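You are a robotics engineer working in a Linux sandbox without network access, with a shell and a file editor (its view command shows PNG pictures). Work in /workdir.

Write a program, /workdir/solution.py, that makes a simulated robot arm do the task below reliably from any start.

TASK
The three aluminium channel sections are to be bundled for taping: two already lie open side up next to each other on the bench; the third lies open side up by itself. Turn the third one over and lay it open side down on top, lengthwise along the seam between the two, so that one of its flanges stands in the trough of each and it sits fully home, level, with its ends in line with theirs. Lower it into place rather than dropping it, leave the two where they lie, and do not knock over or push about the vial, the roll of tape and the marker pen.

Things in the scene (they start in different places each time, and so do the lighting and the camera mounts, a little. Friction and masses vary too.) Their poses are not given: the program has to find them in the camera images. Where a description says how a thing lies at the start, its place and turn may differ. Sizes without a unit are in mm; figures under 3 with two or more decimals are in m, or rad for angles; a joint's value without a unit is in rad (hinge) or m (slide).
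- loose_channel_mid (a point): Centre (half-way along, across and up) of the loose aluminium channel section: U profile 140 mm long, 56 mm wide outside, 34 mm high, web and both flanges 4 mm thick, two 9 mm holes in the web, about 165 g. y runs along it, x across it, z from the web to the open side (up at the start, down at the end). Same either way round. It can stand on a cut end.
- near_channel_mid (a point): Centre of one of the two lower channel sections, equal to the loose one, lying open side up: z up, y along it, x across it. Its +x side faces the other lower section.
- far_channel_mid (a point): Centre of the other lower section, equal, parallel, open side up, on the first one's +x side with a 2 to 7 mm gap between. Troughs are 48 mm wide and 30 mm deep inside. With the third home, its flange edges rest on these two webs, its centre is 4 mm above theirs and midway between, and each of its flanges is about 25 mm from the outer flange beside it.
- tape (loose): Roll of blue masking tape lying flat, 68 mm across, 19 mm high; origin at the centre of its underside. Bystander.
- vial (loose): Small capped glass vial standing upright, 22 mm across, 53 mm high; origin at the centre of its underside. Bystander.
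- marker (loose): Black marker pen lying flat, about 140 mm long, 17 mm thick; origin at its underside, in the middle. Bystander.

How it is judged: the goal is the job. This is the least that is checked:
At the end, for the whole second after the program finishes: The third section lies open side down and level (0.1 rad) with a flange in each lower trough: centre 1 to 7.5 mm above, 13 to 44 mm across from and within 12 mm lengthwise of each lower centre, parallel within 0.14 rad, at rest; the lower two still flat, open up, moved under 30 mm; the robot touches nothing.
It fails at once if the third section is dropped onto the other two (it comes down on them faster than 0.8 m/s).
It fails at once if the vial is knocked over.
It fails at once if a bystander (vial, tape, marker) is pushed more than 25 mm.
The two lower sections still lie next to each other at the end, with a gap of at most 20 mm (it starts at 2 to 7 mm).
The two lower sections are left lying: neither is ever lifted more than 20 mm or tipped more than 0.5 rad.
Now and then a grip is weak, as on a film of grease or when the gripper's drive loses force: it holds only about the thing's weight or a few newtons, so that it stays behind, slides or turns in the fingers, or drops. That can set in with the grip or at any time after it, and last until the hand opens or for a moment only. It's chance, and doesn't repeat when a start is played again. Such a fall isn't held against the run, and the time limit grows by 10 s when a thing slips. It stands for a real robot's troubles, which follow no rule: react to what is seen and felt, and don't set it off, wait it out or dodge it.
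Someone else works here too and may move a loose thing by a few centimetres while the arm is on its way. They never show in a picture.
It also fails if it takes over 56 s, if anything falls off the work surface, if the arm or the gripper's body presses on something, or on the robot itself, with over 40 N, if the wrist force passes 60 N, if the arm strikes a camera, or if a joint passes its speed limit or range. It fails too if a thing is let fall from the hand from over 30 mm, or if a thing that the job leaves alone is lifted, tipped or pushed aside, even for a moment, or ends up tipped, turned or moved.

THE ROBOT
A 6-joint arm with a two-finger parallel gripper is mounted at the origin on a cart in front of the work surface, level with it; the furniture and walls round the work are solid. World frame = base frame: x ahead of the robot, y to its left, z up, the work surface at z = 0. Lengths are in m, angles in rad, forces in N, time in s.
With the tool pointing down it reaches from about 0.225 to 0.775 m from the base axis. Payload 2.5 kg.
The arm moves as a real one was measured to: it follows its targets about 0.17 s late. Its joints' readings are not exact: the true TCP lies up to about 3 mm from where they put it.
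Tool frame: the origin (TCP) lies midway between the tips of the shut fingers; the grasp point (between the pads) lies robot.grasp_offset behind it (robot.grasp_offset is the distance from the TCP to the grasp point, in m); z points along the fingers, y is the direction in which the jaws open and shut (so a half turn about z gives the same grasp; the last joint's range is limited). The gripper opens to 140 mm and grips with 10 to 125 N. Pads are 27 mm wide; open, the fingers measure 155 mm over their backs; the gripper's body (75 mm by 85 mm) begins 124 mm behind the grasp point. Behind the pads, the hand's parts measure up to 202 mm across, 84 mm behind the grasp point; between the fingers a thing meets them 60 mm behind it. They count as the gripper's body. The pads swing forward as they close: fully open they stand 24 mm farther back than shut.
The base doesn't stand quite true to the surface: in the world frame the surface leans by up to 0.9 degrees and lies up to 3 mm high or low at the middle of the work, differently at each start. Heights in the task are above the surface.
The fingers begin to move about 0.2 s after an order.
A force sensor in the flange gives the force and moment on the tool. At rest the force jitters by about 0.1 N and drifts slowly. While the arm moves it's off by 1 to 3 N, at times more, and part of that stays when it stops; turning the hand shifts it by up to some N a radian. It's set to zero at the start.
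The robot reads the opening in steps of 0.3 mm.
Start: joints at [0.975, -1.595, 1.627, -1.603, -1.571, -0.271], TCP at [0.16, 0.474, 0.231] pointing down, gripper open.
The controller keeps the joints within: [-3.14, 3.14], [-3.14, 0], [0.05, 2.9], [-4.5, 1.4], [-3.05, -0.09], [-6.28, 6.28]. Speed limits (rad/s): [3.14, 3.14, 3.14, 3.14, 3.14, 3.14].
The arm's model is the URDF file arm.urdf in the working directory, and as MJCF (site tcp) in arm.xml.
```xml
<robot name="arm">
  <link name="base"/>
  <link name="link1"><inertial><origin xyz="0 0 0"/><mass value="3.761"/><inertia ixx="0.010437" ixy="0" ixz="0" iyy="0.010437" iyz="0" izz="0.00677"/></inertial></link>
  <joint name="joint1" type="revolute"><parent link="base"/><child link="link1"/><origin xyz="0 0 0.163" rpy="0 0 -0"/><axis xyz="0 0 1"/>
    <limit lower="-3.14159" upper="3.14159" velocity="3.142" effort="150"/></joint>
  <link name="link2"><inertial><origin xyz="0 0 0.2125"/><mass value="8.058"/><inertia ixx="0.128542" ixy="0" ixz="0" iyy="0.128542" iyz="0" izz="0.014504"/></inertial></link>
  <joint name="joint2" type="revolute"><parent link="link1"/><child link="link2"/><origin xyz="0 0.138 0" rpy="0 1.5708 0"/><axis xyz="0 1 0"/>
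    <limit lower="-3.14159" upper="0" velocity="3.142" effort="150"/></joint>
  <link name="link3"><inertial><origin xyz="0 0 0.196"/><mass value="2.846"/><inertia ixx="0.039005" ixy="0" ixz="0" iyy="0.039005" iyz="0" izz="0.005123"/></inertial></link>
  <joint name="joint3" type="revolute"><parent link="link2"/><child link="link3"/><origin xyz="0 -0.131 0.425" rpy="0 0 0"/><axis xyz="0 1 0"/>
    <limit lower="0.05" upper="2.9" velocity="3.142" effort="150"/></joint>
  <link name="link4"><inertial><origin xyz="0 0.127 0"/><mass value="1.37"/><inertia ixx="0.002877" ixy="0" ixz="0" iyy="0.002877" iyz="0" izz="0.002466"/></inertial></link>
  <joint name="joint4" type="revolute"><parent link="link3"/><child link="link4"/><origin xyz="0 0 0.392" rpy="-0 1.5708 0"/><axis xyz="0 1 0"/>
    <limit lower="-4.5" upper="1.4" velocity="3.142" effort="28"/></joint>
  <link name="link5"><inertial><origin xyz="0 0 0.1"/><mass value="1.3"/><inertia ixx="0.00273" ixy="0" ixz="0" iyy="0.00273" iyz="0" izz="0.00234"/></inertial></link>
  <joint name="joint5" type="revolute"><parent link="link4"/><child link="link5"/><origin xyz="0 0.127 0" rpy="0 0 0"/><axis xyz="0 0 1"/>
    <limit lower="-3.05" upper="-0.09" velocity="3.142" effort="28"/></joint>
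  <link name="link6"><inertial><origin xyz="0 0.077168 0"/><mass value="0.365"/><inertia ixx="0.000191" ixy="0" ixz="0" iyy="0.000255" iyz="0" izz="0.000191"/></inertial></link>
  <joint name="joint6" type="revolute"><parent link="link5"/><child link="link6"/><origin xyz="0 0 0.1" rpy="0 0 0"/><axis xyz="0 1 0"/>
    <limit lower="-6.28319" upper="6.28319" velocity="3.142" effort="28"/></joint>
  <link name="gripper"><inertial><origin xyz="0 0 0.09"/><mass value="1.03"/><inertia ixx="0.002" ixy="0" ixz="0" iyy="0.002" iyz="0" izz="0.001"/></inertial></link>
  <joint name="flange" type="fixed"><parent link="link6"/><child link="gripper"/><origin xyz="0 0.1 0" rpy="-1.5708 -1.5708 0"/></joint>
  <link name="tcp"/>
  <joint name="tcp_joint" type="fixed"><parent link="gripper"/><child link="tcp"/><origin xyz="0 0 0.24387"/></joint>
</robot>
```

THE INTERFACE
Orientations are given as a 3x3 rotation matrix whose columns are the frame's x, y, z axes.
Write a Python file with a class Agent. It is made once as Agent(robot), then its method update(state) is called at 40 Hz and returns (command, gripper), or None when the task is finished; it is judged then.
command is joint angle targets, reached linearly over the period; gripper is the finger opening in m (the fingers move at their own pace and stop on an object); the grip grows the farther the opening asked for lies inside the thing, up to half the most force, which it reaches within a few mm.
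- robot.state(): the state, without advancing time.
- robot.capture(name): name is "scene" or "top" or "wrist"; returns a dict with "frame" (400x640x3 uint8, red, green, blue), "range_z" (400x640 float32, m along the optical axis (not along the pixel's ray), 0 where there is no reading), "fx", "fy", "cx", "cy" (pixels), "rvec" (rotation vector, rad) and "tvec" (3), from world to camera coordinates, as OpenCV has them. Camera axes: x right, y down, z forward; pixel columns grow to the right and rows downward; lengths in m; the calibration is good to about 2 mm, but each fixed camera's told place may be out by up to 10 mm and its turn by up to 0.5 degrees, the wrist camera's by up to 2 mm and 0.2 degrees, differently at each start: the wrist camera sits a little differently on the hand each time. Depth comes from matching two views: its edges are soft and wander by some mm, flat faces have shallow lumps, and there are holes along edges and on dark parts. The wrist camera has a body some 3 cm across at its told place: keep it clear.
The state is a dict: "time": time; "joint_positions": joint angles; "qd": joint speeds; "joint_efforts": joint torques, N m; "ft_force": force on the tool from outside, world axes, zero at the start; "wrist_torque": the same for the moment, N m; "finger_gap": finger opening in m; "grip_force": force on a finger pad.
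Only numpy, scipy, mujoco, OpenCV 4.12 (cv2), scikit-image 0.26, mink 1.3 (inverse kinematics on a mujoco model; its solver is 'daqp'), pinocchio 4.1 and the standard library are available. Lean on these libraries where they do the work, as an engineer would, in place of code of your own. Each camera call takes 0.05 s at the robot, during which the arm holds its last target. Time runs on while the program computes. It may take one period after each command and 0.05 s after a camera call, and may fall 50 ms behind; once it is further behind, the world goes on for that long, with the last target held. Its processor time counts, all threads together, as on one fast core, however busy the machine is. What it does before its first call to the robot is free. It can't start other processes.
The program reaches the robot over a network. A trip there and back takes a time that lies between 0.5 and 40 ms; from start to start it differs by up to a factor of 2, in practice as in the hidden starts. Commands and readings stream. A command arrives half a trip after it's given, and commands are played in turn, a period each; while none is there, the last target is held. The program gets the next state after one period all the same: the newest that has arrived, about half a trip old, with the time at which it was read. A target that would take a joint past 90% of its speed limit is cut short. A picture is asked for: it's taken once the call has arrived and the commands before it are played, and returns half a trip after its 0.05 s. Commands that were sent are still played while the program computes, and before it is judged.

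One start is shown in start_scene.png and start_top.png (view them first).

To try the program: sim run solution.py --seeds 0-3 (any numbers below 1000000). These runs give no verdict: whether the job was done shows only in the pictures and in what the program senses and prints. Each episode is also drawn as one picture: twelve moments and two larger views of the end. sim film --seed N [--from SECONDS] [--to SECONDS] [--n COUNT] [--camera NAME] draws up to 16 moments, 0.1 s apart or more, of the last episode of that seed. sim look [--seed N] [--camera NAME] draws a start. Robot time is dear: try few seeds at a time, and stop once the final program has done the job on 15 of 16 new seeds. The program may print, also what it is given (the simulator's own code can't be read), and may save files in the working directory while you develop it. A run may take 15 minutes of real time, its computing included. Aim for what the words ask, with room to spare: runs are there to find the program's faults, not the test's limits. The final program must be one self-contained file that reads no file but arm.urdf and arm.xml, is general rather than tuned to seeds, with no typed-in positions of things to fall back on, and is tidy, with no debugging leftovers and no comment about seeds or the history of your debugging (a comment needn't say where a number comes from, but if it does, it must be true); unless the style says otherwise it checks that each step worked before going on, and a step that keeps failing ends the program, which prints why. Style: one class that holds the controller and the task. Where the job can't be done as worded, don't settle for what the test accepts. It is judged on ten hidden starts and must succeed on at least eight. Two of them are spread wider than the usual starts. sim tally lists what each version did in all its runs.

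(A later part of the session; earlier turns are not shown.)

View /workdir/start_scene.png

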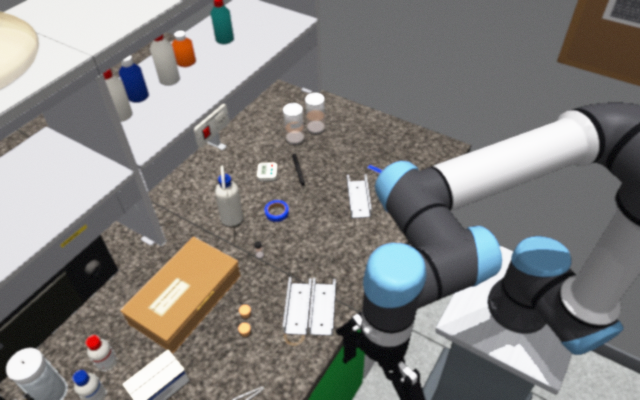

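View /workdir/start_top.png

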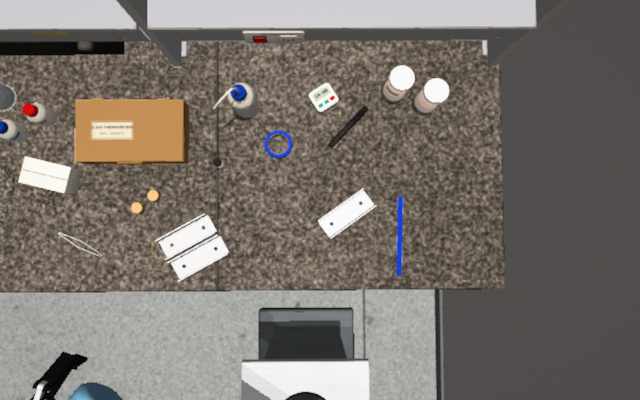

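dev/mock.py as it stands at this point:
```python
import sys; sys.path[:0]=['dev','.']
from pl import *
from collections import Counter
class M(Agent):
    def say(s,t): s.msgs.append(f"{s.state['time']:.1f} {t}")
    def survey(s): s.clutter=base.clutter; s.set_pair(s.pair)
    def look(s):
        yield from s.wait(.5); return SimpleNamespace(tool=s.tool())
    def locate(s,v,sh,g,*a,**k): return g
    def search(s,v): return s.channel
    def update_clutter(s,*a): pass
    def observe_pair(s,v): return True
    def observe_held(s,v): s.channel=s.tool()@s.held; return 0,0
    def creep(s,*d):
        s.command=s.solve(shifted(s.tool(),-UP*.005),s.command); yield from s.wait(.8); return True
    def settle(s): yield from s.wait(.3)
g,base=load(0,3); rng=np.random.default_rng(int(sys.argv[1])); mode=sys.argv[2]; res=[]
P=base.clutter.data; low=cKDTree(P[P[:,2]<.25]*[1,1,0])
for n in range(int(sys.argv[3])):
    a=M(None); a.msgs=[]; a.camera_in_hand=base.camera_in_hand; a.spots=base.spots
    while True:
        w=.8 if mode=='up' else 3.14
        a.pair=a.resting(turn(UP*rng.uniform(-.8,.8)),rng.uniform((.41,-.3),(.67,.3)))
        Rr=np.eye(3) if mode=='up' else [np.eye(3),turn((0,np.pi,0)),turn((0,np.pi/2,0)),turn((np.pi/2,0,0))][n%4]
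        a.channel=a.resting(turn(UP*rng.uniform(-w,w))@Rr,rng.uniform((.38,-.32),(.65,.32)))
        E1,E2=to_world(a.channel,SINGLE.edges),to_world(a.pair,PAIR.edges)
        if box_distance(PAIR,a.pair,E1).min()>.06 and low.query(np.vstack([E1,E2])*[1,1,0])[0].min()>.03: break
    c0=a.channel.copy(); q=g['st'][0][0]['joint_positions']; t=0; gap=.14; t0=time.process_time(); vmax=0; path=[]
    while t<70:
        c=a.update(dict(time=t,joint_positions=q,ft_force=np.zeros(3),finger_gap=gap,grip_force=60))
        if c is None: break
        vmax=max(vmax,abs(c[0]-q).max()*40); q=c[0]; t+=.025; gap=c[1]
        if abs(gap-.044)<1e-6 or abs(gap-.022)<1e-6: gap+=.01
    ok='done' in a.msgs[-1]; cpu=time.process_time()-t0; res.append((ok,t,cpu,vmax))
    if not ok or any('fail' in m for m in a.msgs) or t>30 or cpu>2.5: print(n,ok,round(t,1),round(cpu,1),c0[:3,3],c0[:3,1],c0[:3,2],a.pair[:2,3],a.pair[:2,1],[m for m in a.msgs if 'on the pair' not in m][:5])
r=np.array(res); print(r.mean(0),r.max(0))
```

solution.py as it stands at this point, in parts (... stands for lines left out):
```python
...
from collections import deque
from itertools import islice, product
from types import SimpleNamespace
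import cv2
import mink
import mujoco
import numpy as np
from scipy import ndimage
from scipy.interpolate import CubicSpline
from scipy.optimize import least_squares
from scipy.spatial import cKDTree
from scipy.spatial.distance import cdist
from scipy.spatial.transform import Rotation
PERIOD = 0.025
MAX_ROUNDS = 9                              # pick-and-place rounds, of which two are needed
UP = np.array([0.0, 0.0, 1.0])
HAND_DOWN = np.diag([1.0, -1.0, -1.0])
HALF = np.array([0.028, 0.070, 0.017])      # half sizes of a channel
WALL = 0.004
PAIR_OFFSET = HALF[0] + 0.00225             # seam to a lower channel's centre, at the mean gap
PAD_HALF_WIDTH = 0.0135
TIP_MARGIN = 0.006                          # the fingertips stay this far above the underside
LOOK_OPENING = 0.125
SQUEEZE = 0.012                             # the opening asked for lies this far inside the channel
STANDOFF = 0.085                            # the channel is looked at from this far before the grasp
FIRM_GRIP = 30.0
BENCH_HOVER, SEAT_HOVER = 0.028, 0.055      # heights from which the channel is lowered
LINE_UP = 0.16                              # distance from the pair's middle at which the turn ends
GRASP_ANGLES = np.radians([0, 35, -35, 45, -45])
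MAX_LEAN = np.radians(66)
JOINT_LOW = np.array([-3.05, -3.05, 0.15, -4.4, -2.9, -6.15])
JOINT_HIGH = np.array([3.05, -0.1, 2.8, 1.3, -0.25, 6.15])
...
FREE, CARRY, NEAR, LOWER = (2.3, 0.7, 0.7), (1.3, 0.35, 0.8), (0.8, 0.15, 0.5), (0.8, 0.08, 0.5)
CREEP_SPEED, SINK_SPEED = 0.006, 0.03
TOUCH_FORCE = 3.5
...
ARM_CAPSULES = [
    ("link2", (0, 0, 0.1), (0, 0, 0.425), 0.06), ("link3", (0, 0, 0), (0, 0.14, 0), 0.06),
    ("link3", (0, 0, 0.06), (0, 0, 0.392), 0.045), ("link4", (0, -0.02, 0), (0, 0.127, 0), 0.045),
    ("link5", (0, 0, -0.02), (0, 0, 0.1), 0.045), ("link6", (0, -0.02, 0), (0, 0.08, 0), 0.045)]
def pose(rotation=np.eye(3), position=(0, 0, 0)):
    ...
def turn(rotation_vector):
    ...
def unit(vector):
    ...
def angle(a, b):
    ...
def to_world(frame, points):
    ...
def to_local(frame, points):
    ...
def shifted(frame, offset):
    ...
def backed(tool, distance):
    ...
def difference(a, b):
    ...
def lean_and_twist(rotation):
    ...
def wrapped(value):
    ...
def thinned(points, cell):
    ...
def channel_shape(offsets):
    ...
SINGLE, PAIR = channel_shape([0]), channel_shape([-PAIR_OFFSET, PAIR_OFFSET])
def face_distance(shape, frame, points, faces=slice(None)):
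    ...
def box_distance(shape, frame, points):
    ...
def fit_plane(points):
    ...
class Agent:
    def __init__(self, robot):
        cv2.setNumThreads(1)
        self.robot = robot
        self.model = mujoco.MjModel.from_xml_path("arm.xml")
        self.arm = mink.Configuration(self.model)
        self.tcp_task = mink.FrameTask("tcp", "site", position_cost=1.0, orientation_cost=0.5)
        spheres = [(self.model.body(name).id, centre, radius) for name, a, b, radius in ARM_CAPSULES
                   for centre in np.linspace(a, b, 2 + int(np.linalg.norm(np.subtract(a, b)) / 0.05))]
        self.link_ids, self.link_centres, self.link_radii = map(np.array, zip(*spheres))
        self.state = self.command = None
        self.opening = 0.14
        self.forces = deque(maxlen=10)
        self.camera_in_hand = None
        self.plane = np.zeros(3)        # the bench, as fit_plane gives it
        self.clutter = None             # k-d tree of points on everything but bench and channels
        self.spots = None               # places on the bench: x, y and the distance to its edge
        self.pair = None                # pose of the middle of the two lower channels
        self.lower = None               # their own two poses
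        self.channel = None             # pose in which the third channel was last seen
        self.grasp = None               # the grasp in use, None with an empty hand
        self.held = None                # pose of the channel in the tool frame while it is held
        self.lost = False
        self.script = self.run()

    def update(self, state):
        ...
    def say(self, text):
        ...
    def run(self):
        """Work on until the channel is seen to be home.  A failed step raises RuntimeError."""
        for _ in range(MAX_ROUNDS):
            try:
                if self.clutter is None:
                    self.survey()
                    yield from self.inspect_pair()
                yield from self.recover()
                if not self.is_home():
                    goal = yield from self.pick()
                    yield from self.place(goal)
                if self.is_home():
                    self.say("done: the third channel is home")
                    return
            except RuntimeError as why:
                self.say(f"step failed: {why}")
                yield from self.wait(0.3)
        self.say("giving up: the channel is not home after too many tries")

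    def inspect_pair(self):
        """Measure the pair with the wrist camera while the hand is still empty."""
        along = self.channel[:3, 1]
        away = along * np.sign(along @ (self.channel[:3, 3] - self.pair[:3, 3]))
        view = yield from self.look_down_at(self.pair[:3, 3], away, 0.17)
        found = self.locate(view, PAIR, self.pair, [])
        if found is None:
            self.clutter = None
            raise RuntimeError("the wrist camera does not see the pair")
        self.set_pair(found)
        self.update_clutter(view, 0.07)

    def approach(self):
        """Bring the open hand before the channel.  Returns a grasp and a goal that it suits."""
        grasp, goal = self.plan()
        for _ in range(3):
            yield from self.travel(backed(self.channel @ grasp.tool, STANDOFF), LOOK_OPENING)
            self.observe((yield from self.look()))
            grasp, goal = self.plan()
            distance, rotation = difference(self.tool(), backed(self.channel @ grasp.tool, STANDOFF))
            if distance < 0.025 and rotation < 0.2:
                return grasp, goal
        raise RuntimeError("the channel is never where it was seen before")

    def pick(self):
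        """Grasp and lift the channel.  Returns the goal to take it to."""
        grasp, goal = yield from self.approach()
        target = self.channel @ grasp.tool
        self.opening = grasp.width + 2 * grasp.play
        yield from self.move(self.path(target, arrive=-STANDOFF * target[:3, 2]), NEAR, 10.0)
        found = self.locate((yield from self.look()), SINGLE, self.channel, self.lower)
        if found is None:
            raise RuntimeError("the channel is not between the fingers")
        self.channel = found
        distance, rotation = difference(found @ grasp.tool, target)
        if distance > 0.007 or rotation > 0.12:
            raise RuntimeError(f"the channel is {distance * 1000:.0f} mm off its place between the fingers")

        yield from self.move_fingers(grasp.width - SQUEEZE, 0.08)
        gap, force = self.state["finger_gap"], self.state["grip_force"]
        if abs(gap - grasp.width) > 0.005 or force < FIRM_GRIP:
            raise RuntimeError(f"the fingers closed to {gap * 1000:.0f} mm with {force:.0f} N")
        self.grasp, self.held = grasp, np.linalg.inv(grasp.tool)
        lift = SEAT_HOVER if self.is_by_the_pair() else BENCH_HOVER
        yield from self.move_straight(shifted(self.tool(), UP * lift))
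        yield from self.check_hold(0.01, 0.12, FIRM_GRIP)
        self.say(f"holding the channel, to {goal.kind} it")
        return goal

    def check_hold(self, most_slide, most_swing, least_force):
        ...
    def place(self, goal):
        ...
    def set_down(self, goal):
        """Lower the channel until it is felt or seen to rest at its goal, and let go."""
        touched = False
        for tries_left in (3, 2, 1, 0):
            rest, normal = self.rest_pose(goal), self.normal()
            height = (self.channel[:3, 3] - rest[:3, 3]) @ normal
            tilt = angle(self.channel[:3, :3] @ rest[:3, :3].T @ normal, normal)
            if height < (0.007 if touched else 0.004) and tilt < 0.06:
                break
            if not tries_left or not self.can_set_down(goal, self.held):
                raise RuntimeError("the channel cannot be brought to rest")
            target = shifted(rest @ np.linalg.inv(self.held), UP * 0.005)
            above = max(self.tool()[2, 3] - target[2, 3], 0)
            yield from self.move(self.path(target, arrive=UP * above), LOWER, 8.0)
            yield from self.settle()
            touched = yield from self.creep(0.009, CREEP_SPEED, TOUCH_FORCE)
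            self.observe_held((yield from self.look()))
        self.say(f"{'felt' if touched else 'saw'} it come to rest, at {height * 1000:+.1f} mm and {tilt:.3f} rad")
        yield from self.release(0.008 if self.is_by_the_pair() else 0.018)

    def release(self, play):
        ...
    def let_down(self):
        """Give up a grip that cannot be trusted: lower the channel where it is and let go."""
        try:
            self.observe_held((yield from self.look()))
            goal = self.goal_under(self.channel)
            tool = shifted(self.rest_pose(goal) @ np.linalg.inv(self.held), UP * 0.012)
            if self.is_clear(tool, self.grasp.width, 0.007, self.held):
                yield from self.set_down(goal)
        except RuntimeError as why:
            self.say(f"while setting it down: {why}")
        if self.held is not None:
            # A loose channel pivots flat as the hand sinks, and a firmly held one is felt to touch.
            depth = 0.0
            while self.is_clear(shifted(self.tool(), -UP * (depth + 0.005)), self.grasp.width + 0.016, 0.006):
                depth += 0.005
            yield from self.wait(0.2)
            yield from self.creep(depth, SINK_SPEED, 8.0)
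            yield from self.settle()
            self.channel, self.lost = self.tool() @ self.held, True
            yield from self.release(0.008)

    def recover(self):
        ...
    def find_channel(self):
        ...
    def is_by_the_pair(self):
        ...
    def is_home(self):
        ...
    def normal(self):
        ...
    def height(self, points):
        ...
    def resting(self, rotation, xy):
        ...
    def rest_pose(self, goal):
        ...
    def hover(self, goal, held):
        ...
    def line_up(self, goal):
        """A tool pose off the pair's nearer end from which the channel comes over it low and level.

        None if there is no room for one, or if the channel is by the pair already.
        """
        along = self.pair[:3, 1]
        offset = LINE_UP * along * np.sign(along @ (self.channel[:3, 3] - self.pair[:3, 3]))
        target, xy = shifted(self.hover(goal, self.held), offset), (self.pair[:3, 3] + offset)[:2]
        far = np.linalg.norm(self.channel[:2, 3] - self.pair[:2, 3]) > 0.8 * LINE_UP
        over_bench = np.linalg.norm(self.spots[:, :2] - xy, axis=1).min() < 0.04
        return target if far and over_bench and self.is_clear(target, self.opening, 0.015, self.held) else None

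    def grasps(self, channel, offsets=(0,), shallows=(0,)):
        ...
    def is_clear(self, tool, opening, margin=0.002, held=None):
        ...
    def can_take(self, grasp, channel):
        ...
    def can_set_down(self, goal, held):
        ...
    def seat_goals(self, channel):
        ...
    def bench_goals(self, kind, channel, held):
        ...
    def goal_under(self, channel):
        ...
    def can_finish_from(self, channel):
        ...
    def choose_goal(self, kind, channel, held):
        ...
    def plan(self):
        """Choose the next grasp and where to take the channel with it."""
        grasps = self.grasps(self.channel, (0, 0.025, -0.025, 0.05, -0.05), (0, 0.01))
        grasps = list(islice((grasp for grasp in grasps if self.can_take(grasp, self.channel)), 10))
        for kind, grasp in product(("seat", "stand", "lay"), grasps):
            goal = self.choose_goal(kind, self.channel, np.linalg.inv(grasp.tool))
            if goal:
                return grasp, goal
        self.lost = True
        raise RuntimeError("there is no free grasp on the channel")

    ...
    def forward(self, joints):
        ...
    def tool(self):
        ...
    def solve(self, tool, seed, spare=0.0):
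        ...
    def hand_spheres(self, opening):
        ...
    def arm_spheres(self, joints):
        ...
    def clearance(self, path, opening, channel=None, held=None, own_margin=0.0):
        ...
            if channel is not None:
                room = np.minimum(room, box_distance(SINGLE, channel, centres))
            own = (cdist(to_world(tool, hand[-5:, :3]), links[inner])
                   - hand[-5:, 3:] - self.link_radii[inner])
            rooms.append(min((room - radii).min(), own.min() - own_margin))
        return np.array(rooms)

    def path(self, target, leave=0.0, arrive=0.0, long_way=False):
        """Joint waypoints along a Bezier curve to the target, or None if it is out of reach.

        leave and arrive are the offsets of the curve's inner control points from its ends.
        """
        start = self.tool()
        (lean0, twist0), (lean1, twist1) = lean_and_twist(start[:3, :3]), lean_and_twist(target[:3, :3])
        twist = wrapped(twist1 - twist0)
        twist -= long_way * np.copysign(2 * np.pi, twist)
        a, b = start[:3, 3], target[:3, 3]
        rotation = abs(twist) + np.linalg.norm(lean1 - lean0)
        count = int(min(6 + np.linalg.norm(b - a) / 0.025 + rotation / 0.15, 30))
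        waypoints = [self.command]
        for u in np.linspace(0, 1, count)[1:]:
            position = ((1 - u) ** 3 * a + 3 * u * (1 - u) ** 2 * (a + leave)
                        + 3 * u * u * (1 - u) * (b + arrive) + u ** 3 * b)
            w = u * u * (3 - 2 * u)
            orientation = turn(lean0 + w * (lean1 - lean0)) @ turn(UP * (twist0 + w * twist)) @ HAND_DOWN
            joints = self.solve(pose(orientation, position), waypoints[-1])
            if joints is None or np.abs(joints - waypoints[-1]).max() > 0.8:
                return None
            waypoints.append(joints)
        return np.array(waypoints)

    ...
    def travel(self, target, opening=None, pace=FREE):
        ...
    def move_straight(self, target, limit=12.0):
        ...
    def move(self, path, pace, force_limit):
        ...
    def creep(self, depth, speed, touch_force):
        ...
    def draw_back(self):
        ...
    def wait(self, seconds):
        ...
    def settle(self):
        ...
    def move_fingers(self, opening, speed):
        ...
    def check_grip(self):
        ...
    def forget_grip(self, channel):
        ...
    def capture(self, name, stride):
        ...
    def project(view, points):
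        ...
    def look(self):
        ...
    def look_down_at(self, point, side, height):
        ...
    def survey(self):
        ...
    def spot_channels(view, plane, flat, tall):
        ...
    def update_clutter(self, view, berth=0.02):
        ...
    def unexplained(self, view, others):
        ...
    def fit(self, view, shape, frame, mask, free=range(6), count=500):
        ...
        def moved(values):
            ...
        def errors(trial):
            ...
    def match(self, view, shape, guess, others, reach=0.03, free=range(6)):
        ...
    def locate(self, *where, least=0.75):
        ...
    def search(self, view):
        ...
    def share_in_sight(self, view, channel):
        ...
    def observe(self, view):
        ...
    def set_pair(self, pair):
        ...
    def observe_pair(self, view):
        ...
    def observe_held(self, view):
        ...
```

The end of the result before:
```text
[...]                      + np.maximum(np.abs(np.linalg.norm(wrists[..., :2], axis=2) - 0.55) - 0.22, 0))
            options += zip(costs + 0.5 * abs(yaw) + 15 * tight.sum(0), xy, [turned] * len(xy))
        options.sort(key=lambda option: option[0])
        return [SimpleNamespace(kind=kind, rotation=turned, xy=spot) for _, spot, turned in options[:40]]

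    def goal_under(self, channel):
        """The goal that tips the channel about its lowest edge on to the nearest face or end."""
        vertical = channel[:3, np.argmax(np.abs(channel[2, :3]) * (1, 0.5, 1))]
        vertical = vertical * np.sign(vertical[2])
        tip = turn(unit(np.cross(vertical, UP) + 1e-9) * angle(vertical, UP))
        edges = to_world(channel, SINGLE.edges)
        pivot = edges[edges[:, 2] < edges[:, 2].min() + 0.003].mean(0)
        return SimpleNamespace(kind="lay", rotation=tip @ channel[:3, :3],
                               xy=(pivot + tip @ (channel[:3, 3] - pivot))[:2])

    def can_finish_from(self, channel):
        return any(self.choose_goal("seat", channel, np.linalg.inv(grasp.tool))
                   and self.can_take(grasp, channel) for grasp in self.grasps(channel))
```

```bash
cd /workdir; python - <<'E'
exec(open('dev/ed.py').read())
rep('''                    self.survey()
                    yield from self.inspect_pair()
''','''                    self.survey()
                if not self.pair_measured:
                    yield from self.inspect_pair()
''')
between("        view = yield from self.look_down_at(self.pair[:3, 3], away","    def approach",'''        for side in (away, -away):
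            view = yield from self.look_down_at(self.pair[:3, 3], side, 0.17)
            found = self.locate(view, PAIR, self.pair, [self.channel])
            if found is not None:
                self.set_pair(found)
                self.pair_measured = True
                self.update_clutter(view, 0.07)
                return
        raise RuntimeError("the wrist camera does not see the pair")

''')
rep("        self.lost = False\n","        self.pair_measured = False      # whether the wrist camera has seen the pair\n        self.lost = False               # whether the third channel has to be searched for\n")
rep("UP * lift))","UP * lift), 20.0)")
rep("            if height < (0.007 if touched else 0.004) and tilt < 0.06:","            if height < (0.0055 if touched and goal.kind != \"seat\" else 0.003) and tilt < 0.06:")
between("            depth = 0.0\n","            yield from self.wait(0.2)","            depth = self.room_below(self.grasp.width + 0.016)\n")
rep("    def path(self",'''    def room_below(self, opening):
        """How far the hand can go straight down."""
        tool, joints, depth = self.tool(), self.command, 0.0
        while True:
            joints = self.solve(shifted(tool, -UP * (depth + 0.005)), joints)
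            if joints is None or self.clearance([joints], opening)[0] < 0.005:
                return depth
            depth += 0.005

    def path(self''')
rep('''        return target if far and over_bench and self.is_clear(target, self.opening, 0.015, self.held) else None
''','''        roomy = self.clutter.query(np.r_[xy, 0.03])[0] > 0.08
        if far and over_bench and roomy and self.is_clear(target, self.opening, 0.015, self.held):
            return target
        return None
''')
between('        for kind, grasp in product(("seat", "stand", "lay"), grasps):','            goal = self.choose_goal(kind, self.channel','''        for goal, grasp in product(self.seat_goals(self.channel), grasps):
            if self.can_set_down(goal, np.linalg.inv(grasp.tool)):
                return grasp, goal
        for kind, grasp in product(("stand", "lay"), grasps):
''')
save()
E
sed -i 's/a.pair=a.resting(turn(UP\*rng.uniform(-.8,.8))/a.pair=a.resting(turn(UP*rng.uniform(-1.6,1.6)*(1 if mode=="any" else .6))/; s/t>30/t>36/' dev/mock.py
export OMP_NUM_THREADS=1; python dev/mock.py 8 up 100 > a.txt & python dev/mock.py 9 up 100 > b.txt & python dev/mock.py 10 any 100 >c.txt; wait; cat a.txt b.txt c.txt | cut -c1-400; sed -n '/    def can_finish_from/,$p' solution.py; awk 'length>118' solution.py
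```

```text
[ 1.     27.2197  0.4569  2.2882] [ 1.     30.925   0.8845  2.3476]
[ 1.     27.247   0.4464  2.2865] [ 1.     31.725   0.9696  2.3285]
[ 1.     22.221   0.4031  2.2464] [ 1.     30.125   1.0931  2.3271]
    def can_finish_from(self, channel):
        return any(self.choose_goal("seat", channel, np.linalg.inv(grasp.tool))
                   and self.can_take(grasp, channel) for grasp in self.grasps(channel))

    def choose_goal(self, kind, channel, held):
        goals = self.seat_goals(channel) if kind == "seat" else self.bench_goals(kind, channel, held)
        for goal in goals:
            if self.can_set_down(goal, held) and (
                    kind != "stand" or self.can_finish_from(self.rest_pose(goal))):
                return goal
        return None

    def plan(self):
        """Choose the next grasp and where to take the channel with it."""
        grasps = self.grasps(self.channel, (0, 0.025, -0.025, 0.05, -0.05), (0, 0.01))
        grasps = list(islice((grasp for grasp in grasps if self.can_take(grasp, self.channel)), 10))
        for goal, grasp in product(self.seat_goals(self.channel), grasps):
            if self.can_set_down(goal, np.linalg.inv(grasp.tool)):
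                return grasp, goal
        for kind, grasp in product(("stand", "lay"), grasps):
            goal = self.choose_goal(kind, self.channel, np.linalg.inv(grasp.tool))
            if goal:
                return grasp, goal
        self.lost = True
        raise RuntimeError("there is no free grasp on the channel")

    # ------------------------------------------------------------------ kinematics and clearance

    def forward(self, joints):
        self.arm.update(joints)
        site = self.arm.data.site("tcp")
        return pose(site.xmat.reshape(3, 3), site.xpos)

    def tool(self):
        """The tool pose last commanded."""
        return self.forward(self.command)

    def solve(self, tool, seed, spare=0.0):
        """Joint angles near the seed for a tool pose, or None if there are none in range."""
        self.arm.update(seed)
        self.tcp_task.set_target(mink.SE3.from_matrix(tool))
        for _ in range(20):
            step = mink.solve_ik(self.arm, [self.tcp_task], 1.0, "daqp", damping=1e-6, limits=[])
            size = np.abs(step).max()
            self.arm.integrate_inplace(step, min(1.0, 0.5 / max(size, 1e-9)))
            joints = self.arm.q
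            if size < 2e-3:
                inside = (JOINT_LOW + spare < joints) & (joints < JOINT_HIGH - spare)
                return joints if inside.all() else None
        return None

    def hand_spheres(self, opening):
        """Rows of x, y, z and radius that cover the hand; the last five are body and camera."""
        tip, side = -0.024 * (opening / 0.14) ** 2.6, opening / 2
        finger = [(x, side + 0.004, tip - z, 0.004) for x in (-0.0095, 0, 0.0095)
                  for z in (0.004, 0.012, 0.02, 0.03, 0.04)]
        finger += [(0, side + 0.01, tip - 0.055, 0.015), (0, side + 0.015, tip - 0.08, 0.022),
                   (0, side / 2 + 0.035, tip / 2 - 0.115, 0.025)]
        body = [(0, y, z, 0.045) for y in (-0.02, 0.02) for z in (-0.17, -0.215)]
        return np.vstack([finger, np.multiply(finger, (1, -1, 1, 1)), body,
                          np.r_[self.camera_in_hand, 0.028]])

    def arm_spheres(self, joints):
        """The tool pose and the centres of the spheres that cover the arm's links."""
        tool = self.forward(joints)
        data = self.arm.data
        rotations = data.xmat[self.link_ids].reshape(-1, 3, 3)
        return tool, data.xpos[self.link_ids] + np.einsum("nij,nj->ni", rotations, self.link_centres)

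    def clearance(self, path, opening, channel=None, held=None, own_margin=0.0):
        """For each set of joint angles, the room that arm, hand and a held channel have left."""
        hand = self.hand_spheres(opening)
        load = np.empty((0, 3)) if held is None else to_world(held, SINGLE.edges)
        radii = np.r_[hand[:, 3], np.zeros(len(load)), self.link_radii + 0.02]
        inner = self.link_ids <= self.model.body("link4").id
        rooms = []
        for joints in path:
            tool, links = self.arm_spheres(joints)
            centres = np.vstack([to_world(tool, np.vstack([hand[:, :3], load])), links])
            room = np.min([self.height(centres), *(face_distance(SINGLE, p, centres) for p in self.lower)], 0)
            room = np.minimum(room, self.clutter.query(centres, distance_upper_bound=0.1)[0] - 0.006)
            if channel is not None:
                room = np.minimum(room, box_distance(SINGLE, channel, centres))
            own = (cdist(to_world(tool, hand[-5:, :3]), links[inner])
                   - hand[-5:, 3:] - self.link_radii[inner])
            rooms.append(min((room - radii).min(), own.min() - own_margin))
        return np.array(rooms)

    def room_below(self, opening):
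        """How far the hand can go straight down."""
        tool, joints, depth = self.tool(), self.command, 0.0
        while True:
            joints = self.solve(shifted(tool, -UP * (depth + 0.005)), joints)
            if joints is None or self.clearance([joints], opening)[0] < 0.005:
                return depth
            depth += 0.005

    def path(self, target, leave=0.0, arrive=0.0, long_way=False):
        """Joint waypoints along a Bezier curve to the target, or None if it is out of reach.

        leave and arrive are the offsets of the curve's inner control points from its ends.
        """
        start = self.tool()
        (lean0, twist0), (lean1, twist1) = lean_and_twist(start[:3, :3]), lean_and_twist(target[:3, :3])
        twist = wrapped(twist1 - twist0)
        twist -= long_way * np.copysign(2 * np.pi, twist)
        a, b = start[:3, 3], target[:3, 3]
        rotation = abs(twist) + np.linalg.norm(lean1 - lean0)
        count = int(min(6 + np.linalg.norm(b - a) / 0.025 + rotation / 0.15, 30))
        waypoints = [self.command]
        for u in np.linspace(0, 1, count)[1:]:
            position = ((1 - u) ** 3 * a + 3 * u * (1 - u) ** 2 * (a + leave)
                        + 3 * u * u * (1 - u) * (b + arrive) + u ** 3 * b)
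            w = u * u * (3 - 2 * u)
            orientation = turn(lean0 + w * (lean1 - lean0)) @ turn(UP * (twist0 + w * twist)) @ HAND_DOWN
            joints = self.solve(pose(orientation, position), waypoints[-1])
            if joints is None or np.abs(joints - waypoints[-1]).max() > 0.8:
                return None
            waypoints.append(joints)
        return np.array(waypoints)

    # ------------------------------------------------------------------ motion

    def travel(self, target, opening=None, pace=FREE):
        """Move to the target along the lowest arc that keeps clear of everything."""
        self.opening = opening or self.opening
        lying = self.channel if self.held is None else None
        climb = target[2, 3] - self.tool()[2, 3]
        best, best_room = None, -0.01
        outward = unit((target[:3, 3] + self.tool()[:3, 3]) * [1, 1, 0])
        for long_way, bulge, rise in product((False, True), (0.0, 0.12), (0.0, 0.04, 0.09, 0.15, 0.22)):
            leave, arrive = (UP * (rise + max(c, 0)) * (rise > 0) + outward * bulge for c in (climb, -climb))
            path = self.path(target, leave, arrive, long_way)
            if path is None:
                continue
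            room = self.clearance(path, self.opening, lying, self.held)
            spare = room.min() - min(0.02, room[0] - 0.003, room[-1] - 0.003)
            if self.held is None and abs(path[-1, 5]) > 4.3:
                spare = min(spare, -0.004)      # better to leave the last joint room for later turns
            if spare > best_room and room.min() > min(0.003, room[0] - 0.003):
                best, best_room = path, spare
            if best_room >= 0:
                break
        yield from self.move(best, pace, 20.0)

    def move_straight(self, target, limit=12.0):
        step = (target[:3, 3] - self.tool()[:3, 3]) / 3
        yield from self.move(self.path(target, step, -step), NEAR, limit)

    def move(self, path, pace, force_limit):
        """Follow joint waypoints smoothly from rest to rest, minding the force and the grip."""
        if path is None:
            raise RuntimeError("there is no free way to the next pose")
        joint_speed, tool_speed, shortest = pace
        tips = np.array([self.forward(joints)[:3, 3] for joints in path])
        spans = np.maximum(np.abs(np.diff(path, axis=0)).max(1) / joint_speed,
                           np.linalg.norm(np.diff(tips, axis=0), axis=1) / tool_speed)
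        times = np.r_[0, np.cumsum(spans + 1e-6)]
        spline = CubicSpline(times / times[-1], path)
        duration = max(times[-1] * np.pi / 2, shortest + 0.6 * times[-1])
        for phase in np.linspace(0, np.pi, int(duration / PERIOD) + 2)[1:]:
            self.command = spline((1 - np.cos(phase)) / 2)
            yield
            yield from self.check_grip()
            jump = np.linalg.norm(self.forces[-1] - self.forces[0])
            if jump > force_limit:
                yield from self.draw_back()
                raise RuntimeError(f"met something with {jump:.0f} N")

    def creep(self, depth, speed, touch_force):
        """Go slowly down by up to depth.  Returns whether something pushed back."""
        start, first = self.tool(), self.command
        last = self.solve(shifted(start, -UP * depth), first)
        if last is None:
            raise RuntimeError("the hand cannot go lower")
        tare = np.mean(list(self.forces)[-3:], axis=0)
        for share in np.linspace(0, 1, 2 + int(depth / speed / PERIOD)):
            self.command = first + share * (last - first)
            yield
            yield from self.check_grip()
            if (self.forces[-1] - tare)[2] > touch_force:
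                yield from self.draw_back()
                return True
        return False

    def draw_back(self):
        """Take the target, which runs ahead of the arm, back to where the arm is."""
        here = np.array(self.state["joint_positions"])
        steps = 2 + int(np.abs(here - self.command).max() / (FREE[0] * PERIOD))
        for self.command in np.linspace(self.command, here, steps)[1:]:
            yield

    def wait(self, seconds):
        for _ in range(round(seconds / PERIOD)):
            yield

    def settle(self):
        for _ in range(24):
            yield
            if np.abs(self.state["joint_positions"] - self.command).max() < 0.0012:
                return

    def move_fingers(self, opening, speed):
        start = self.state["finger_gap"]
        for self.opening in np.linspace(start, opening, 2 + int(abs(opening - start) / speed / PERIOD)):
            yield
        yield from self.wait(0.3)

    def check_grip(self):
        """If the fingers have shut on nothing, open them and stop before they come down on the channel."""
        if self.held is not None and self.state["finger_gap"] < self.grasp.width - 0.6 * SQUEEZE:
            self.forget_grip(self.forward(self.state["joint_positions"]) @ self.held)
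            yield from self.draw_back()
            raise RuntimeError("the channel has left the fingers")

    def forget_grip(self, channel):
        self.opening = self.grasp.width + 0.016
        self.channel, self.lost = channel, True
        self.grasp = self.held = None

    # ------------------------------------------------------------------ seeing

    def capture(self, name, stride):
        """A picture as world points, with what is needed to project back into it."""
        shot = self.robot.capture(name)
        depth = shot["range_z"][::stride, ::stride]
        focal = np.array([shot["fx"], shot["fy"]]) / stride
        centre = np.array([shot["cx"], shot["cy"]]) / stride
        camera = np.linalg.inv(pose(turn(np.ravel(shot["rvec"])), np.ravel(shot["tvec"])))
        rows, columns = np.indices(depth.shape)
        rays = np.dstack([(columns - centre[0]) / focal[0], (rows - centre[1]) / focal[1],
                          np.ones(depth.shape)]) @ camera[:3, :3].T
        return SimpleNamespace(camera=camera, focal=focal, centre=centre, depth=depth, rays=rays,
                               points=camera[:3, 3] + rays * depth[..., None],
                               colour=np.ascontiguousarray(shot["frame"][::stride, ::stride]))

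    @staticmethod
    def project(view, points):
        """Rows and columns at which points appear, and their depths."""
        local = to_local(view.camera, points)
        pixels = local[:, :2] / np.maximum(local[:, 2:], 1e-3) * view.focal + view.centre
        return pixels.T[::-1], local[:, 2]

    def look(self):
        """Let the arm come to rest and take a wrist picture."""
        yield from self.settle()
        view = self.capture("wrist", 2)
        self.state = self.robot.state()
        yield from self.check_grip()
        view.tool = self.forward(self.state["joint_positions"])
        valid = view.depth > 0
        bench = view.points[valid & (view.depth < 0.6) & (view.points[..., 0] > 0.25)]
        bench = bench[np.abs(self.height(bench)) < 0.012]
        if len(bench) > 8000:
            self.plane = fit_plane(bench)
        view.height = self.height(view.points)
        dark = view.colour.max(2) < 36
        # The hand is black, but glare can brighten it, so it is told by its place as well.
        x, y, z = to_local(view.tool, view.points).transpose(2, 0, 1)
        fingers = (np.abs(x) < 0.022) & (np.abs(y) > self.state["finger_gap"] / 2 + 0.004) & (z < -0.005)
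        view.hand = (view.depth < 0.27) & np.where(
            valid, (dark | fingers | (np.abs(x) < 0.045) & (z < -0.09)) & (view.height > 0.006), dark)
        view.raised = valid & (view.height > 0.0022) & (view.depth < 0.7)
        spread = cv2.morphologyEx(view.depth, cv2.MORPH_GRADIENT, np.ones((3, 3), np.uint8))
        view.smooth = spread < 0.025
        grey = view.colour.min(2) > 0.6 * view.colour.max(2)
        view.metal = view.raised & ~dark & ~view.hand & grey & (view.height < 0.3)
        return view

    def look_down_at(self, point, side, height):
        """Look at a point from above, with the camera as nearly as possible on the given side."""
        for swing in (0, 0.8, -0.8, 1.6, -1.6, np.pi):
            rotation = turn(UP * (np.arctan2(side[1], side[0]) + swing)) @ HAND_DOWN
            target = pose(rotation, point * [1, 1, 0] + UP * height - 0.06 * rotation[:, 0])
            if self.is_clear(target, 0.14, 0.015):
                yield from self.travel(target, 0.14)
                return (yield from self.look())
        raise RuntimeError(f"there is no room to look at {point.round(2)}")

    def survey(self):
        """From the top camera: the bench, the channels' rough poses and what is in the way."""
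        self.camera_in_hand = to_local(self.tool(), self.capture("wrist", 8).camera[:3, 3])
        view = self.capture("top", 1)
        valid = (view.depth > 0) & (np.hypot(view.points[..., 0], view.points[..., 1]) < 1.1)
        plane = fit_plane(view.points[valid & (view.points[..., 0] > 0.25)])
        height = view.points[..., 2] - view.points[..., :2] @ plane[:2] - plane[2]
        flat = valid & (np.abs(height) < 0.012) & (view.points[..., 0] > 0.25)

        smoothed = cv2.medianBlur(np.where(valid, height, 0).astype(np.float32), 5)
        self.channel, pair = self.spot_channels(view, plane, flat, valid & (smoothed > 0.045))
        self.set_pair(pair)

        points = np.dstack([view.points[..., :2], height])
        things = thinned(points[valid & (np.minimum(height, smoothed) > 0.014)], 0.01)
        tool, links = self.arm_spheres(self.command)
        own = np.vstack([links, to_world(tool, self.hand_spheres(0.14)[:, :3]), np.zeros(3)])
        things = things[(cKDTree(own).query(things)[0] > 0.13)
                        & (box_distance(SINGLE, self.channel, things) > 0.02)
                        & (box_distance(PAIR, self.pair, things) > 0.02)]
        # Walls and shelves reach up out of the picture.
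        walls = thinned(things[things[:, 2] > 0.25] * [1, 1, 0], 0.02)
        self.clutter = cKDTree(np.vstack([things] + [walls + UP * z for z in np.arange(0.25, 0.9, 0.025)]))

        grid = np.mgrid[0.1:0.8:0.035, -0.6:0.6:0.045].reshape(2, -1).T
        flat_xy = cKDTree(thinned(points[flat] * [1, 1, 0], 0.01)[:, :2])
        room = cKDTree(grid[flat_xy.query(grid)[0] > 0.02]).query(grid)[0] - 0.015
        self.spots = np.c_[grid, room][(room > 0.08) & (np.linalg.norm(grid, axis=1) < 0.68)]

    @staticmethod
    def spot_channels(view, plane, flat, tall):
        """Rough poses of the loose channel and the pair: low, pale patches of the right sizes."""
        colour = cv2.blur(view.colour, (3, 3))
        white = colour.min(2) * (colour.min(2) > 0.7 * colour.max(2)) * ~tall
        bench = np.median(colour.min(2)[flat])
        eye, low = view.camera[:3, 3], np.abs(view.points[..., 2]) < 0.05
        for share, bridge in product((0.3, 0.18, 0.5), (6, 4)):
            bright = (white > bench + share * (255 - bench)).astype(np.uint8)
            bright = cv2.morphologyEx(bright, cv2.MORPH_OPEN, np.ones((3, 3), np.uint8))
            labels, _ = ndimage.label(cv2.morphologyEx(bright, cv2.MORPH_CLOSE, np.ones((bridge, bridge), np.uint8)))
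            blobs = []
            for label, window in enumerate(ndimage.find_objects(labels), 1):
                blob = labels[window] == label
                if blob.sum() < 400 or low[window][blob].mean() < 0.8:
                    continue
                rays = view.rays[window][blob]
                level = np.median(view.points[window][blob], axis=0)[:2] @ plane[:2] + plane[2] + HALF[2]
                outline = eye[:2] + rays[:, :2] * (level - eye[2]) / rays[:, 2:]
                xy, sizes, degrees = cv2.minAreaRect(outline.astype(np.float32))
                yaw = np.radians(degrees) + (sizes[0] > sizes[1]) * np.pi / 2
                blobs.append((np.sort(sizes), pose(turn(UP * yaw), np.r_[xy, HALF[2]])))
            errors = np.array([[np.abs(sizes - 2 * shape.extent[:2]).max() for sizes, _ in blobs]
                               for shape in (SINGLE, PAIR)])
            if blobs and errors.min(1).max() < 0.02:
                return [blobs[i][1] for i in errors.argmin(1)]
        raise RuntimeError("the top camera does not show the three channels")

    def update_clutter(self, view, berth=0.02):
        """Drop the clutter that the wrist camera sees through, and add what it sees.

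        Nothing within berth of the third channel is taken for clutter.
        """
        points = self.clutter.data
        pixels, depths = self.project(view, points)
        nearest = cv2.erode(view.depth, np.ones((3, 3), np.uint8))
        gone = ndimage.map_coordinates(nearest, pixels, order=0) > depths + 0.006
        points = points[~(gone & (depths > 0.1) & (depths < 0.5) & (points[:, 2] < 0.19))]
        off_hand = cv2.dilate(view.hand.astype(np.uint8), np.ones((7, 7), np.uint8)) == 0
        seen = thinned(view.points[view.raised & view.smooth & off_hand & (view.height > 0.008)
                                   & (view.height < 0.2) & (view.depth < 0.55)], 0.006)
        own = np.all(np.abs(to_local(view.tool, seen) + (0, 0, 0.12)) < (0.06, 0.12, 0.125), axis=1)
        seen = seen[~own & (box_distance(SINGLE, self.channel, seen) > berth)
                    & (box_distance(PAIR, self.pair, seen) > 0.015) & (seen[:, 0] > 0.25)]
        points = np.vstack([points, seen])
        self.clutter = cKDTree(points[box_distance(SINGLE, self.channel, points) > 0.012])

    def unexplained(self, view, others):
        """The metal-coloured pixels that do not belong to channels at the other poses."""
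        mask = view.metal.copy()
        for frame in others:
            close = mask.copy()
            close[mask] = box_distance(SINGLE, frame, view.points[mask]) < 0.004
            mask[close] = face_distance(SINGLE, frame, view.points[close]) > 0.004
        return mask

    def fit(self, view, shape, frame, mask, free=range(6), count=500):
        """Fit a shape to the masked points, keeping its outline off what is seen behind it.

        free lists the shifts (0-2) and turns (3-5) in the shape's own frame that may change.
        Returns the pose and a score between 0 and 1 for how well it explains the picture.
        """
        points = view.points[mask & view.smooth]
        if len(points) < 80:
            return frame, 0.0
        points = points[np.linspace(0, len(points) - 1, min(count, len(points))).astype(int)]
        depths = self.project(view, to_world(frame, shape.edges))[1]
        hidden = view.hand | (view.depth == 0) | (view.raised & (view.depth < np.median(depths)))
        behind = ~(mask | hidden)
        outside = cv2.distanceTransform(behind.astype(np.uint8), cv2.DIST_L2, 3)
        outside = np.minimum(outside, 50) * (np.median(depths) / view.focal[0])
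        free = list(free)
        scale = np.array([1, 1, 1, 15, 15, 15])[free] * 1e-3

        def moved(values):
            change = np.zeros(6)
            change[free] = values * scale
            return frame @ pose(turn(change[3:]), change[:3])

        def errors(trial):
            pixels = self.project(view, to_world(trial, shape.edges))[0]
            return (1000 * face_distance(shape, trial, points, facing),
                    1000 * ndimage.map_coordinates(outside, pixels, order=1))

        for softness in (4.0, 1.2):
            eye = to_local(frame, view.camera[:3, 3])
            facing = np.sum((eye - shape.centres) * shape.normals, axis=1) > 0
            result = least_squares(lambda v: np.concatenate([*errors(moved(v - 1)), 0.05 * (v - 1)]),
                                   np.ones(len(free)), loss="soft_l1", f_scale=softness, diff_step=0.02,
                                   x_scale=10.0, ftol=3e-3, max_nfev=12)
            frame = moved(result.x - 1)
        surface, outline = errors(frame)
        return frame, np.mean(surface < 3.5) * np.mean(outline < 3.5)

    def match(self, view, shape, guess, others, reach=0.03, free=range(6)):
        """Fit a shape to what lies within reach of the guess.  Returns its pose and score."""
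        candidates = self.unexplained(view, others)
        points = view.points[candidates]
        for distance in (reach, 0.012):
            mask = candidates.copy()
            mask[candidates] = box_distance(shape, guess, points) < distance
            guess, score = self.fit(view, shape, guess, mask, free)
        return guess, score

    def locate(self, *where, least=0.75):
        """The pose that match gives, or None if it scores less than least."""
        found, score = self.match(*where)
        return found if score >= least else None

    def search(self, view):
        """The pose of the third channel, however it lies in the picture, or None."""
        mask = self.unexplained(view, self.lower)
        mask[mask] = self.clutter.query(view.points[mask], distance_upper_bound=0.02)[0] > 0.01
        mask = cv2.morphologyEx(mask.astype(np.uint8), cv2.MORPH_OPEN, np.ones((2, 2), np.uint8)) > 0
        labels, _ = ndimage.label(cv2.dilate(mask.astype(np.uint8), np.ones((5, 5), np.uint8)))
        sizes = np.bincount(labels[mask & view.smooth], minlength=1)
        for label in np.argsort(-sizes)[:3]:
            blob = mask & (labels == label)
            points = view.points[blob & view.smooth]
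            if len(points) < 150:
                break
            along = np.linalg.eigh(np.cov(points.T))[1][:, 2]
            if np.percentile(self.height(points), 98) > 0.115:
                along = self.normal()
            across = unit(np.cross(along, UP if abs(along[2]) < 0.9 else (1, 0, 0)))
            fits = []
            for roll in np.arange(8) * np.pi / 4:
                rotation = np.column_stack([across, along, np.cross(across, along)]) @ turn((0, roll, 0))
                guess = pose(rotation, rotation @ np.percentile(points @ rotation, (1, 99), axis=0).mean(0))
                guess[2, 3] -= min(self.height(to_world(guess, SINGLE.edges)).min(), 0)
                fits.append(self.fit(view, SINGLE, guess, blob, count=150))
            found = self.locate(view, SINGLE, max(fits, key=lambda f: f[1])[0], self.lower, 0.015)
            if found is not None and self.share_in_sight(view, found) > 0.7:
                return found
        return None

    def share_in_sight(self, view, channel):
        pixels = self.project(view, to_world(channel, SINGLE.edges))[0]
        return ndimage.map_coordinates((~view.hand).astype(np.uint8), pixels, order=0).mean()

    def observe(self, view):
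        """Update the pose of the channel that lies before the empty hand."""
        if self.is_by_the_pair():
            self.observe_pair(view)
        found = self.locate(view, SINGLE, self.channel, self.lower)
        if found is None:
            found = self.search(view)
        if found is None:
            self.lost = True
            raise RuntimeError("the channel is not where it was")
        self.channel = found
        self.update_clutter(view)

    def set_pair(self, pair):
        self.pair = pair
        self.lower = [pair @ pose(position=(x, 0, 0)) for x in (-PAIR_OFFSET, PAIR_OFFSET)]

    def observe_pair(self, view):
        """Update the lower channels' places on the bench.  Returns whether they could be made out."""
        pixels = self.project(view, self.pair[None, :3, 3])[0][:, 0]
        if np.any(pixels < 10) or np.any(pixels > np.subtract(view.depth.shape, 10)):
            return False
        on_bench = (0, 1, 2, 5)
        found = self.locate(view, PAIR, self.pair, [self.channel], 0.015, on_bench, least=0.9)
        if found is not None:
            self.set_pair(found)
            return True
        # They may have been knocked, so each is fitted by itself.
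        lower, located = list(self.lower), [False, False]
        for i, shift in product((0, 1), (0.0, 0.012, -0.012)):
            guess = self.lower[i] @ pose(position=(shift, 0, 0))
            found = None if located[i] else self.locate(
                view, SINGLE, guess, [self.channel, lower[1 - i]], 0.012, on_bench, least=0.65)
            if found is not None:
                lower[i], located[i] = found, True
        if all(located):
            self.lower = lower
            middle = Rotation.from_matrix([frame[:3, :3] for frame in lower]).mean().as_matrix()
            self.pair = pose(middle, (lower[0][:3, 3] + lower[1][:3, 3]) / 2)
        return all(located)

    def observe_held(self, view):
        """Update how the channel sits in the fingers.  Returns how far it has slid and turned."""
        pads = view.tool @ pose(position=(0, 0, -0.014))
        expected = np.linalg.inv(pads) @ view.tool @ self.held
        fits = []
        for swing in (0, 0.4, -0.4, 0.8, -0.8, 1.2, -1.2, 1.7, -1.7):
            fits.append(self.match(view, SINGLE, pads @ pose(turn((0, swing, 0))) @ expected, self.lower))
            if fits[-1][1] > 0.88:
                break
        found, score = max(fits, key=lambda fit: fit[1])
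        if score < 0.65:
            raise RuntimeError("the channel cannot be made out between the fingers")
        if box_distance(SINGLE, found, pads[:3, 3]) > 0.03:
            self.forget_grip(found)
            raise RuntimeError("the channel is no longer between the fingers")
        before = self.held
        self.channel, self.held = found, np.linalg.inv(view.tool) @ found
        return difference(before, self.held)
```

```bash
cd /workdir; python - <<'E'
exec(open('dev/ed.py').read())
rep("        for softness in (4.0, 1.2):\n","        # The unknowns are in mm and start at 1, since the solver's difference step is relative.\n        for softness in (4.0, 1.2):\n")
rep("            labels, _ = ndimage.label(cv2.morphologyEx(bright, cv2.MORPH_CLOSE, np.ones((bridge, bridge), np.uint8)))\n",
"            bright = cv2.morphologyEx(bright, cv2.MORPH_CLOSE, np.ones((bridge, bridge), np.uint8))\n            labels, _ = ndimage.label(bright)\n")
rep('''                    self.say("done: the third channel is home")
''','''                    gap = difference(*self.lower)[0] - 2 * HALF[0]
                    self.say("done: the third channel is home" if gap < 0.015 else
                             f"the third channel is seated, but the lower two lie {gap * 1000:.0f} mm apart")
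''')
rep("    def share_in_sight(self, view, channel):\n",'    def share_in_sight(self, view, channel):\n        """The share of a channel\'s edges that is in the picture and not behind the hand."""\n')
rep("    def can_finish_from(self, channel):\n",'    def can_finish_from(self, channel):\n        """Whether one more grasp can take a channel from this pose to its seat."""\n')
save()
E
sim run solution.py --seeds 100-107
```

```text
seed 100: ran (28.95 s, 0.49 s of it while the program computed)
  peaks (forces smoothed over 0.04 s; joint_speed as a share of its limit): {'wrist_N': 7.66, 'joint_speed': 0.68}
  printed:
    [  8.0 s] holding the channel, to stand it
    [ 12.2 s] felt it come to rest, at +1.5 mm and 0.004 rad
    [ 19.4 s] holding the channel, to seat it
    [ 25.7 s] felt it come to rest, at +0.2 mm and 0.007 rad
    [ 27.6 s] on the pair: +0.1 mm across, +0.0 mm along, 4.0 mm above, tilt 0.003 rad, skew 0.013 rad
    [ 27.6 s] done: the third channel is home
seed 101: ran (26.78 s, 0.67 s of it while the program computed)
  peaks (forces smoothed over 0.04 s; joint_speed as a share of its limit): {'wrist_N': 11.28, 'joint_speed': 0.7}
  printed:
    [  7.5 s] holding the channel, to stand it
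    [ 11.7 s] felt it come to rest, at +2.8 mm and 0.003 rad
    [ 18.5 s] holding the channel, to seat it
    [ 23.6 s] felt it come to rest, at -0.7 mm and 0.003 rad
    [ 25.5 s] on the pair: +1.3 mm across, +3.5 mm along, 4.0 mm above, tilt 0.007 rad, skew 0.002 rad
    [ 25.5 s] done: the third channel is home
seed 102: ran (29.98 s, 0.87 s of it while the program computed)
  peaks (forces smoothed over 0.04 s; joint_speed as a share of its limit): {'wrist_N': 7.13, 'joint_speed': 0.7}; upsets: ['loose_channel was moved 26 mm at 1.3 s']
  printed:
    [  9.2 s] holding the channel, to stand it
    [ 13.5 s] felt it come to rest, at +1.9 mm and 0.003 rad
    [ 20.5 s] holding the channel, to seat it
    [ 26.7 s] felt it come to rest, at +0.4 mm and 0.000 rad
    [ 28.6 s] on the pair: +1.0 mm across, +0.3 mm along, 3.9 mm above, tilt 0.007 rad, skew 0.005 rad
    [ 28.6 s] done: the third channel is home
seed 103: ran (29.25 s, 0.72 s of it while the program computed)
  peaks (forces smoothed over 0.04 s; joint_speed as a share of its limit): {'wrist_N': 8.94, 'joint_speed': 0.7}; upsets: ['loose_channel was moved 18 mm at 3.0 s']
  printed:
    [  8.5 s] holding the channel, to stand it
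    [ 12.8 s] felt it come to rest, at +2.2 mm and 0.005 rad
    [ 19.6 s] holding the channel, to seat it
    [ 26.0 s] felt it come to rest, at -0.1 mm and 0.007 rad
    [ 27.9 s] on the pair: +0.2 mm across, +0.4 mm along, 4.1 mm above, tilt 0.011 rad, skew 0.030 rad
    [ 27.9 s] done: the third channel is home
seed 104: ran (28.1 s, 0.53 s of it while the program computed)
  peaks (forces smoothed over 0.04 s; joint_speed as a share of its limit): {'wrist_N': 7.09, 'joint_speed': 0.69}
  printed:
    [  7.3 s] holding the channel, to stand it
    [ 11.4 s] felt it come to rest, at +1.4 mm and 0.004 rad
    [ 18.5 s] holding the channel, to seat it
    [ 24.9 s] felt it come to rest, at -0.1 mm and 0.001 rad
    [ 26.8 s] on the pair: -0.1 mm across, +0.9 mm along, 4.0 mm above, tilt 0.002 rad, skew 0.005 rad
    [ 26.8 s] done: the third channel is home
seed 105: ran (28.52 s, 0.54 s of it while the program computed)
  peaks (forces smoothed over 0.04 s; joint_speed as a share of its limit): {'wrist_N': 8.16, 'joint_speed': 0.7}; upsets: ['loose_channel was moved 29 mm at 3.5 s']
  printed:
    [  7.6 s] holding the channel, to stand it
    [ 12.2 s] felt it come to rest, at +0.8 mm and 0.001 rad
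    [ 19.1 s] holding the channel, to seat it
    [ 25.2 s] felt it come to rest, at +0.2 mm and 0.012 rad
    [ 27.1 s] on the pair: +0.8 mm across, +1.0 mm along, 3.8 mm above, tilt 0.010 rad, skew 0.032 rad
    [ 27.1 s] done: the third channel is home
seed 106: ran (28.92 s, 0.57 s of it while the program computed)
  peaks (forces smoothed over 0.04 s; joint_speed as a share of its limit): {'wrist_N': 9.35, 'joint_speed': 0.7}
  printed:
    [  7.0 s] holding the channel, to stand it
    [ 12.5 s] felt it come to rest, at +2.6 mm and 0.002 rad
    [ 19.3 s] holding the channel, to seat it
    [ 25.6 s] felt it come to rest, at +0.1 mm and 0.004 rad
    [ 27.5 s] on the pair: +1.6 mm across, +0.2 mm along, 4.1 mm above, tilt 0.006 rad, skew 0.030 rad
    [ 27.5 s] done: the third channel is home
seed 107: ran (29.06 s, 0.53 s of it while the program computed)
  peaks (forces smoothed over 0.04 s; joint_speed as a share of its limit): {'wrist_N': 7.29, 'joint_speed': 0.71}
  printed:
    [  8.0 s] holding the channel, to stand it
    [ 12.5 s] felt it come to rest, at +0.9 mm and 0.003 rad
    [ 19.5 s] holding the channel, to seat it
    [ 25.8 s] felt it come to rest, at +0.1 mm and 0.004 rad
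    [ 27.7 s] on the pair: +1.0 mm across, -0.7 mm along, 4.0 mm above, tilt 0.002 rad, skew 0.008 rad
    [ 27.7 s] done: the third channel is home
seed 100 drawn, picture: /workdir/pics/film_29_100.png
seed 101 drawn, picture: /workdir/pics/film_29_101.png
seed 102 drawn, picture: /workdir/pics/film_29_102.png
seed 103 drawn, picture: /workdir/pics/film_29_103.png
seed 104 drawn, picture: /workdir/pics/film_29_104.png
seed 105 drawn, picture: /workdir/pics/film_29_105.png
seed 106 drawn, picture: /workdir/pics/film_29_106.png
seed 107 drawn, picture: /workdir/pics/film_29_107.png
8 run
```

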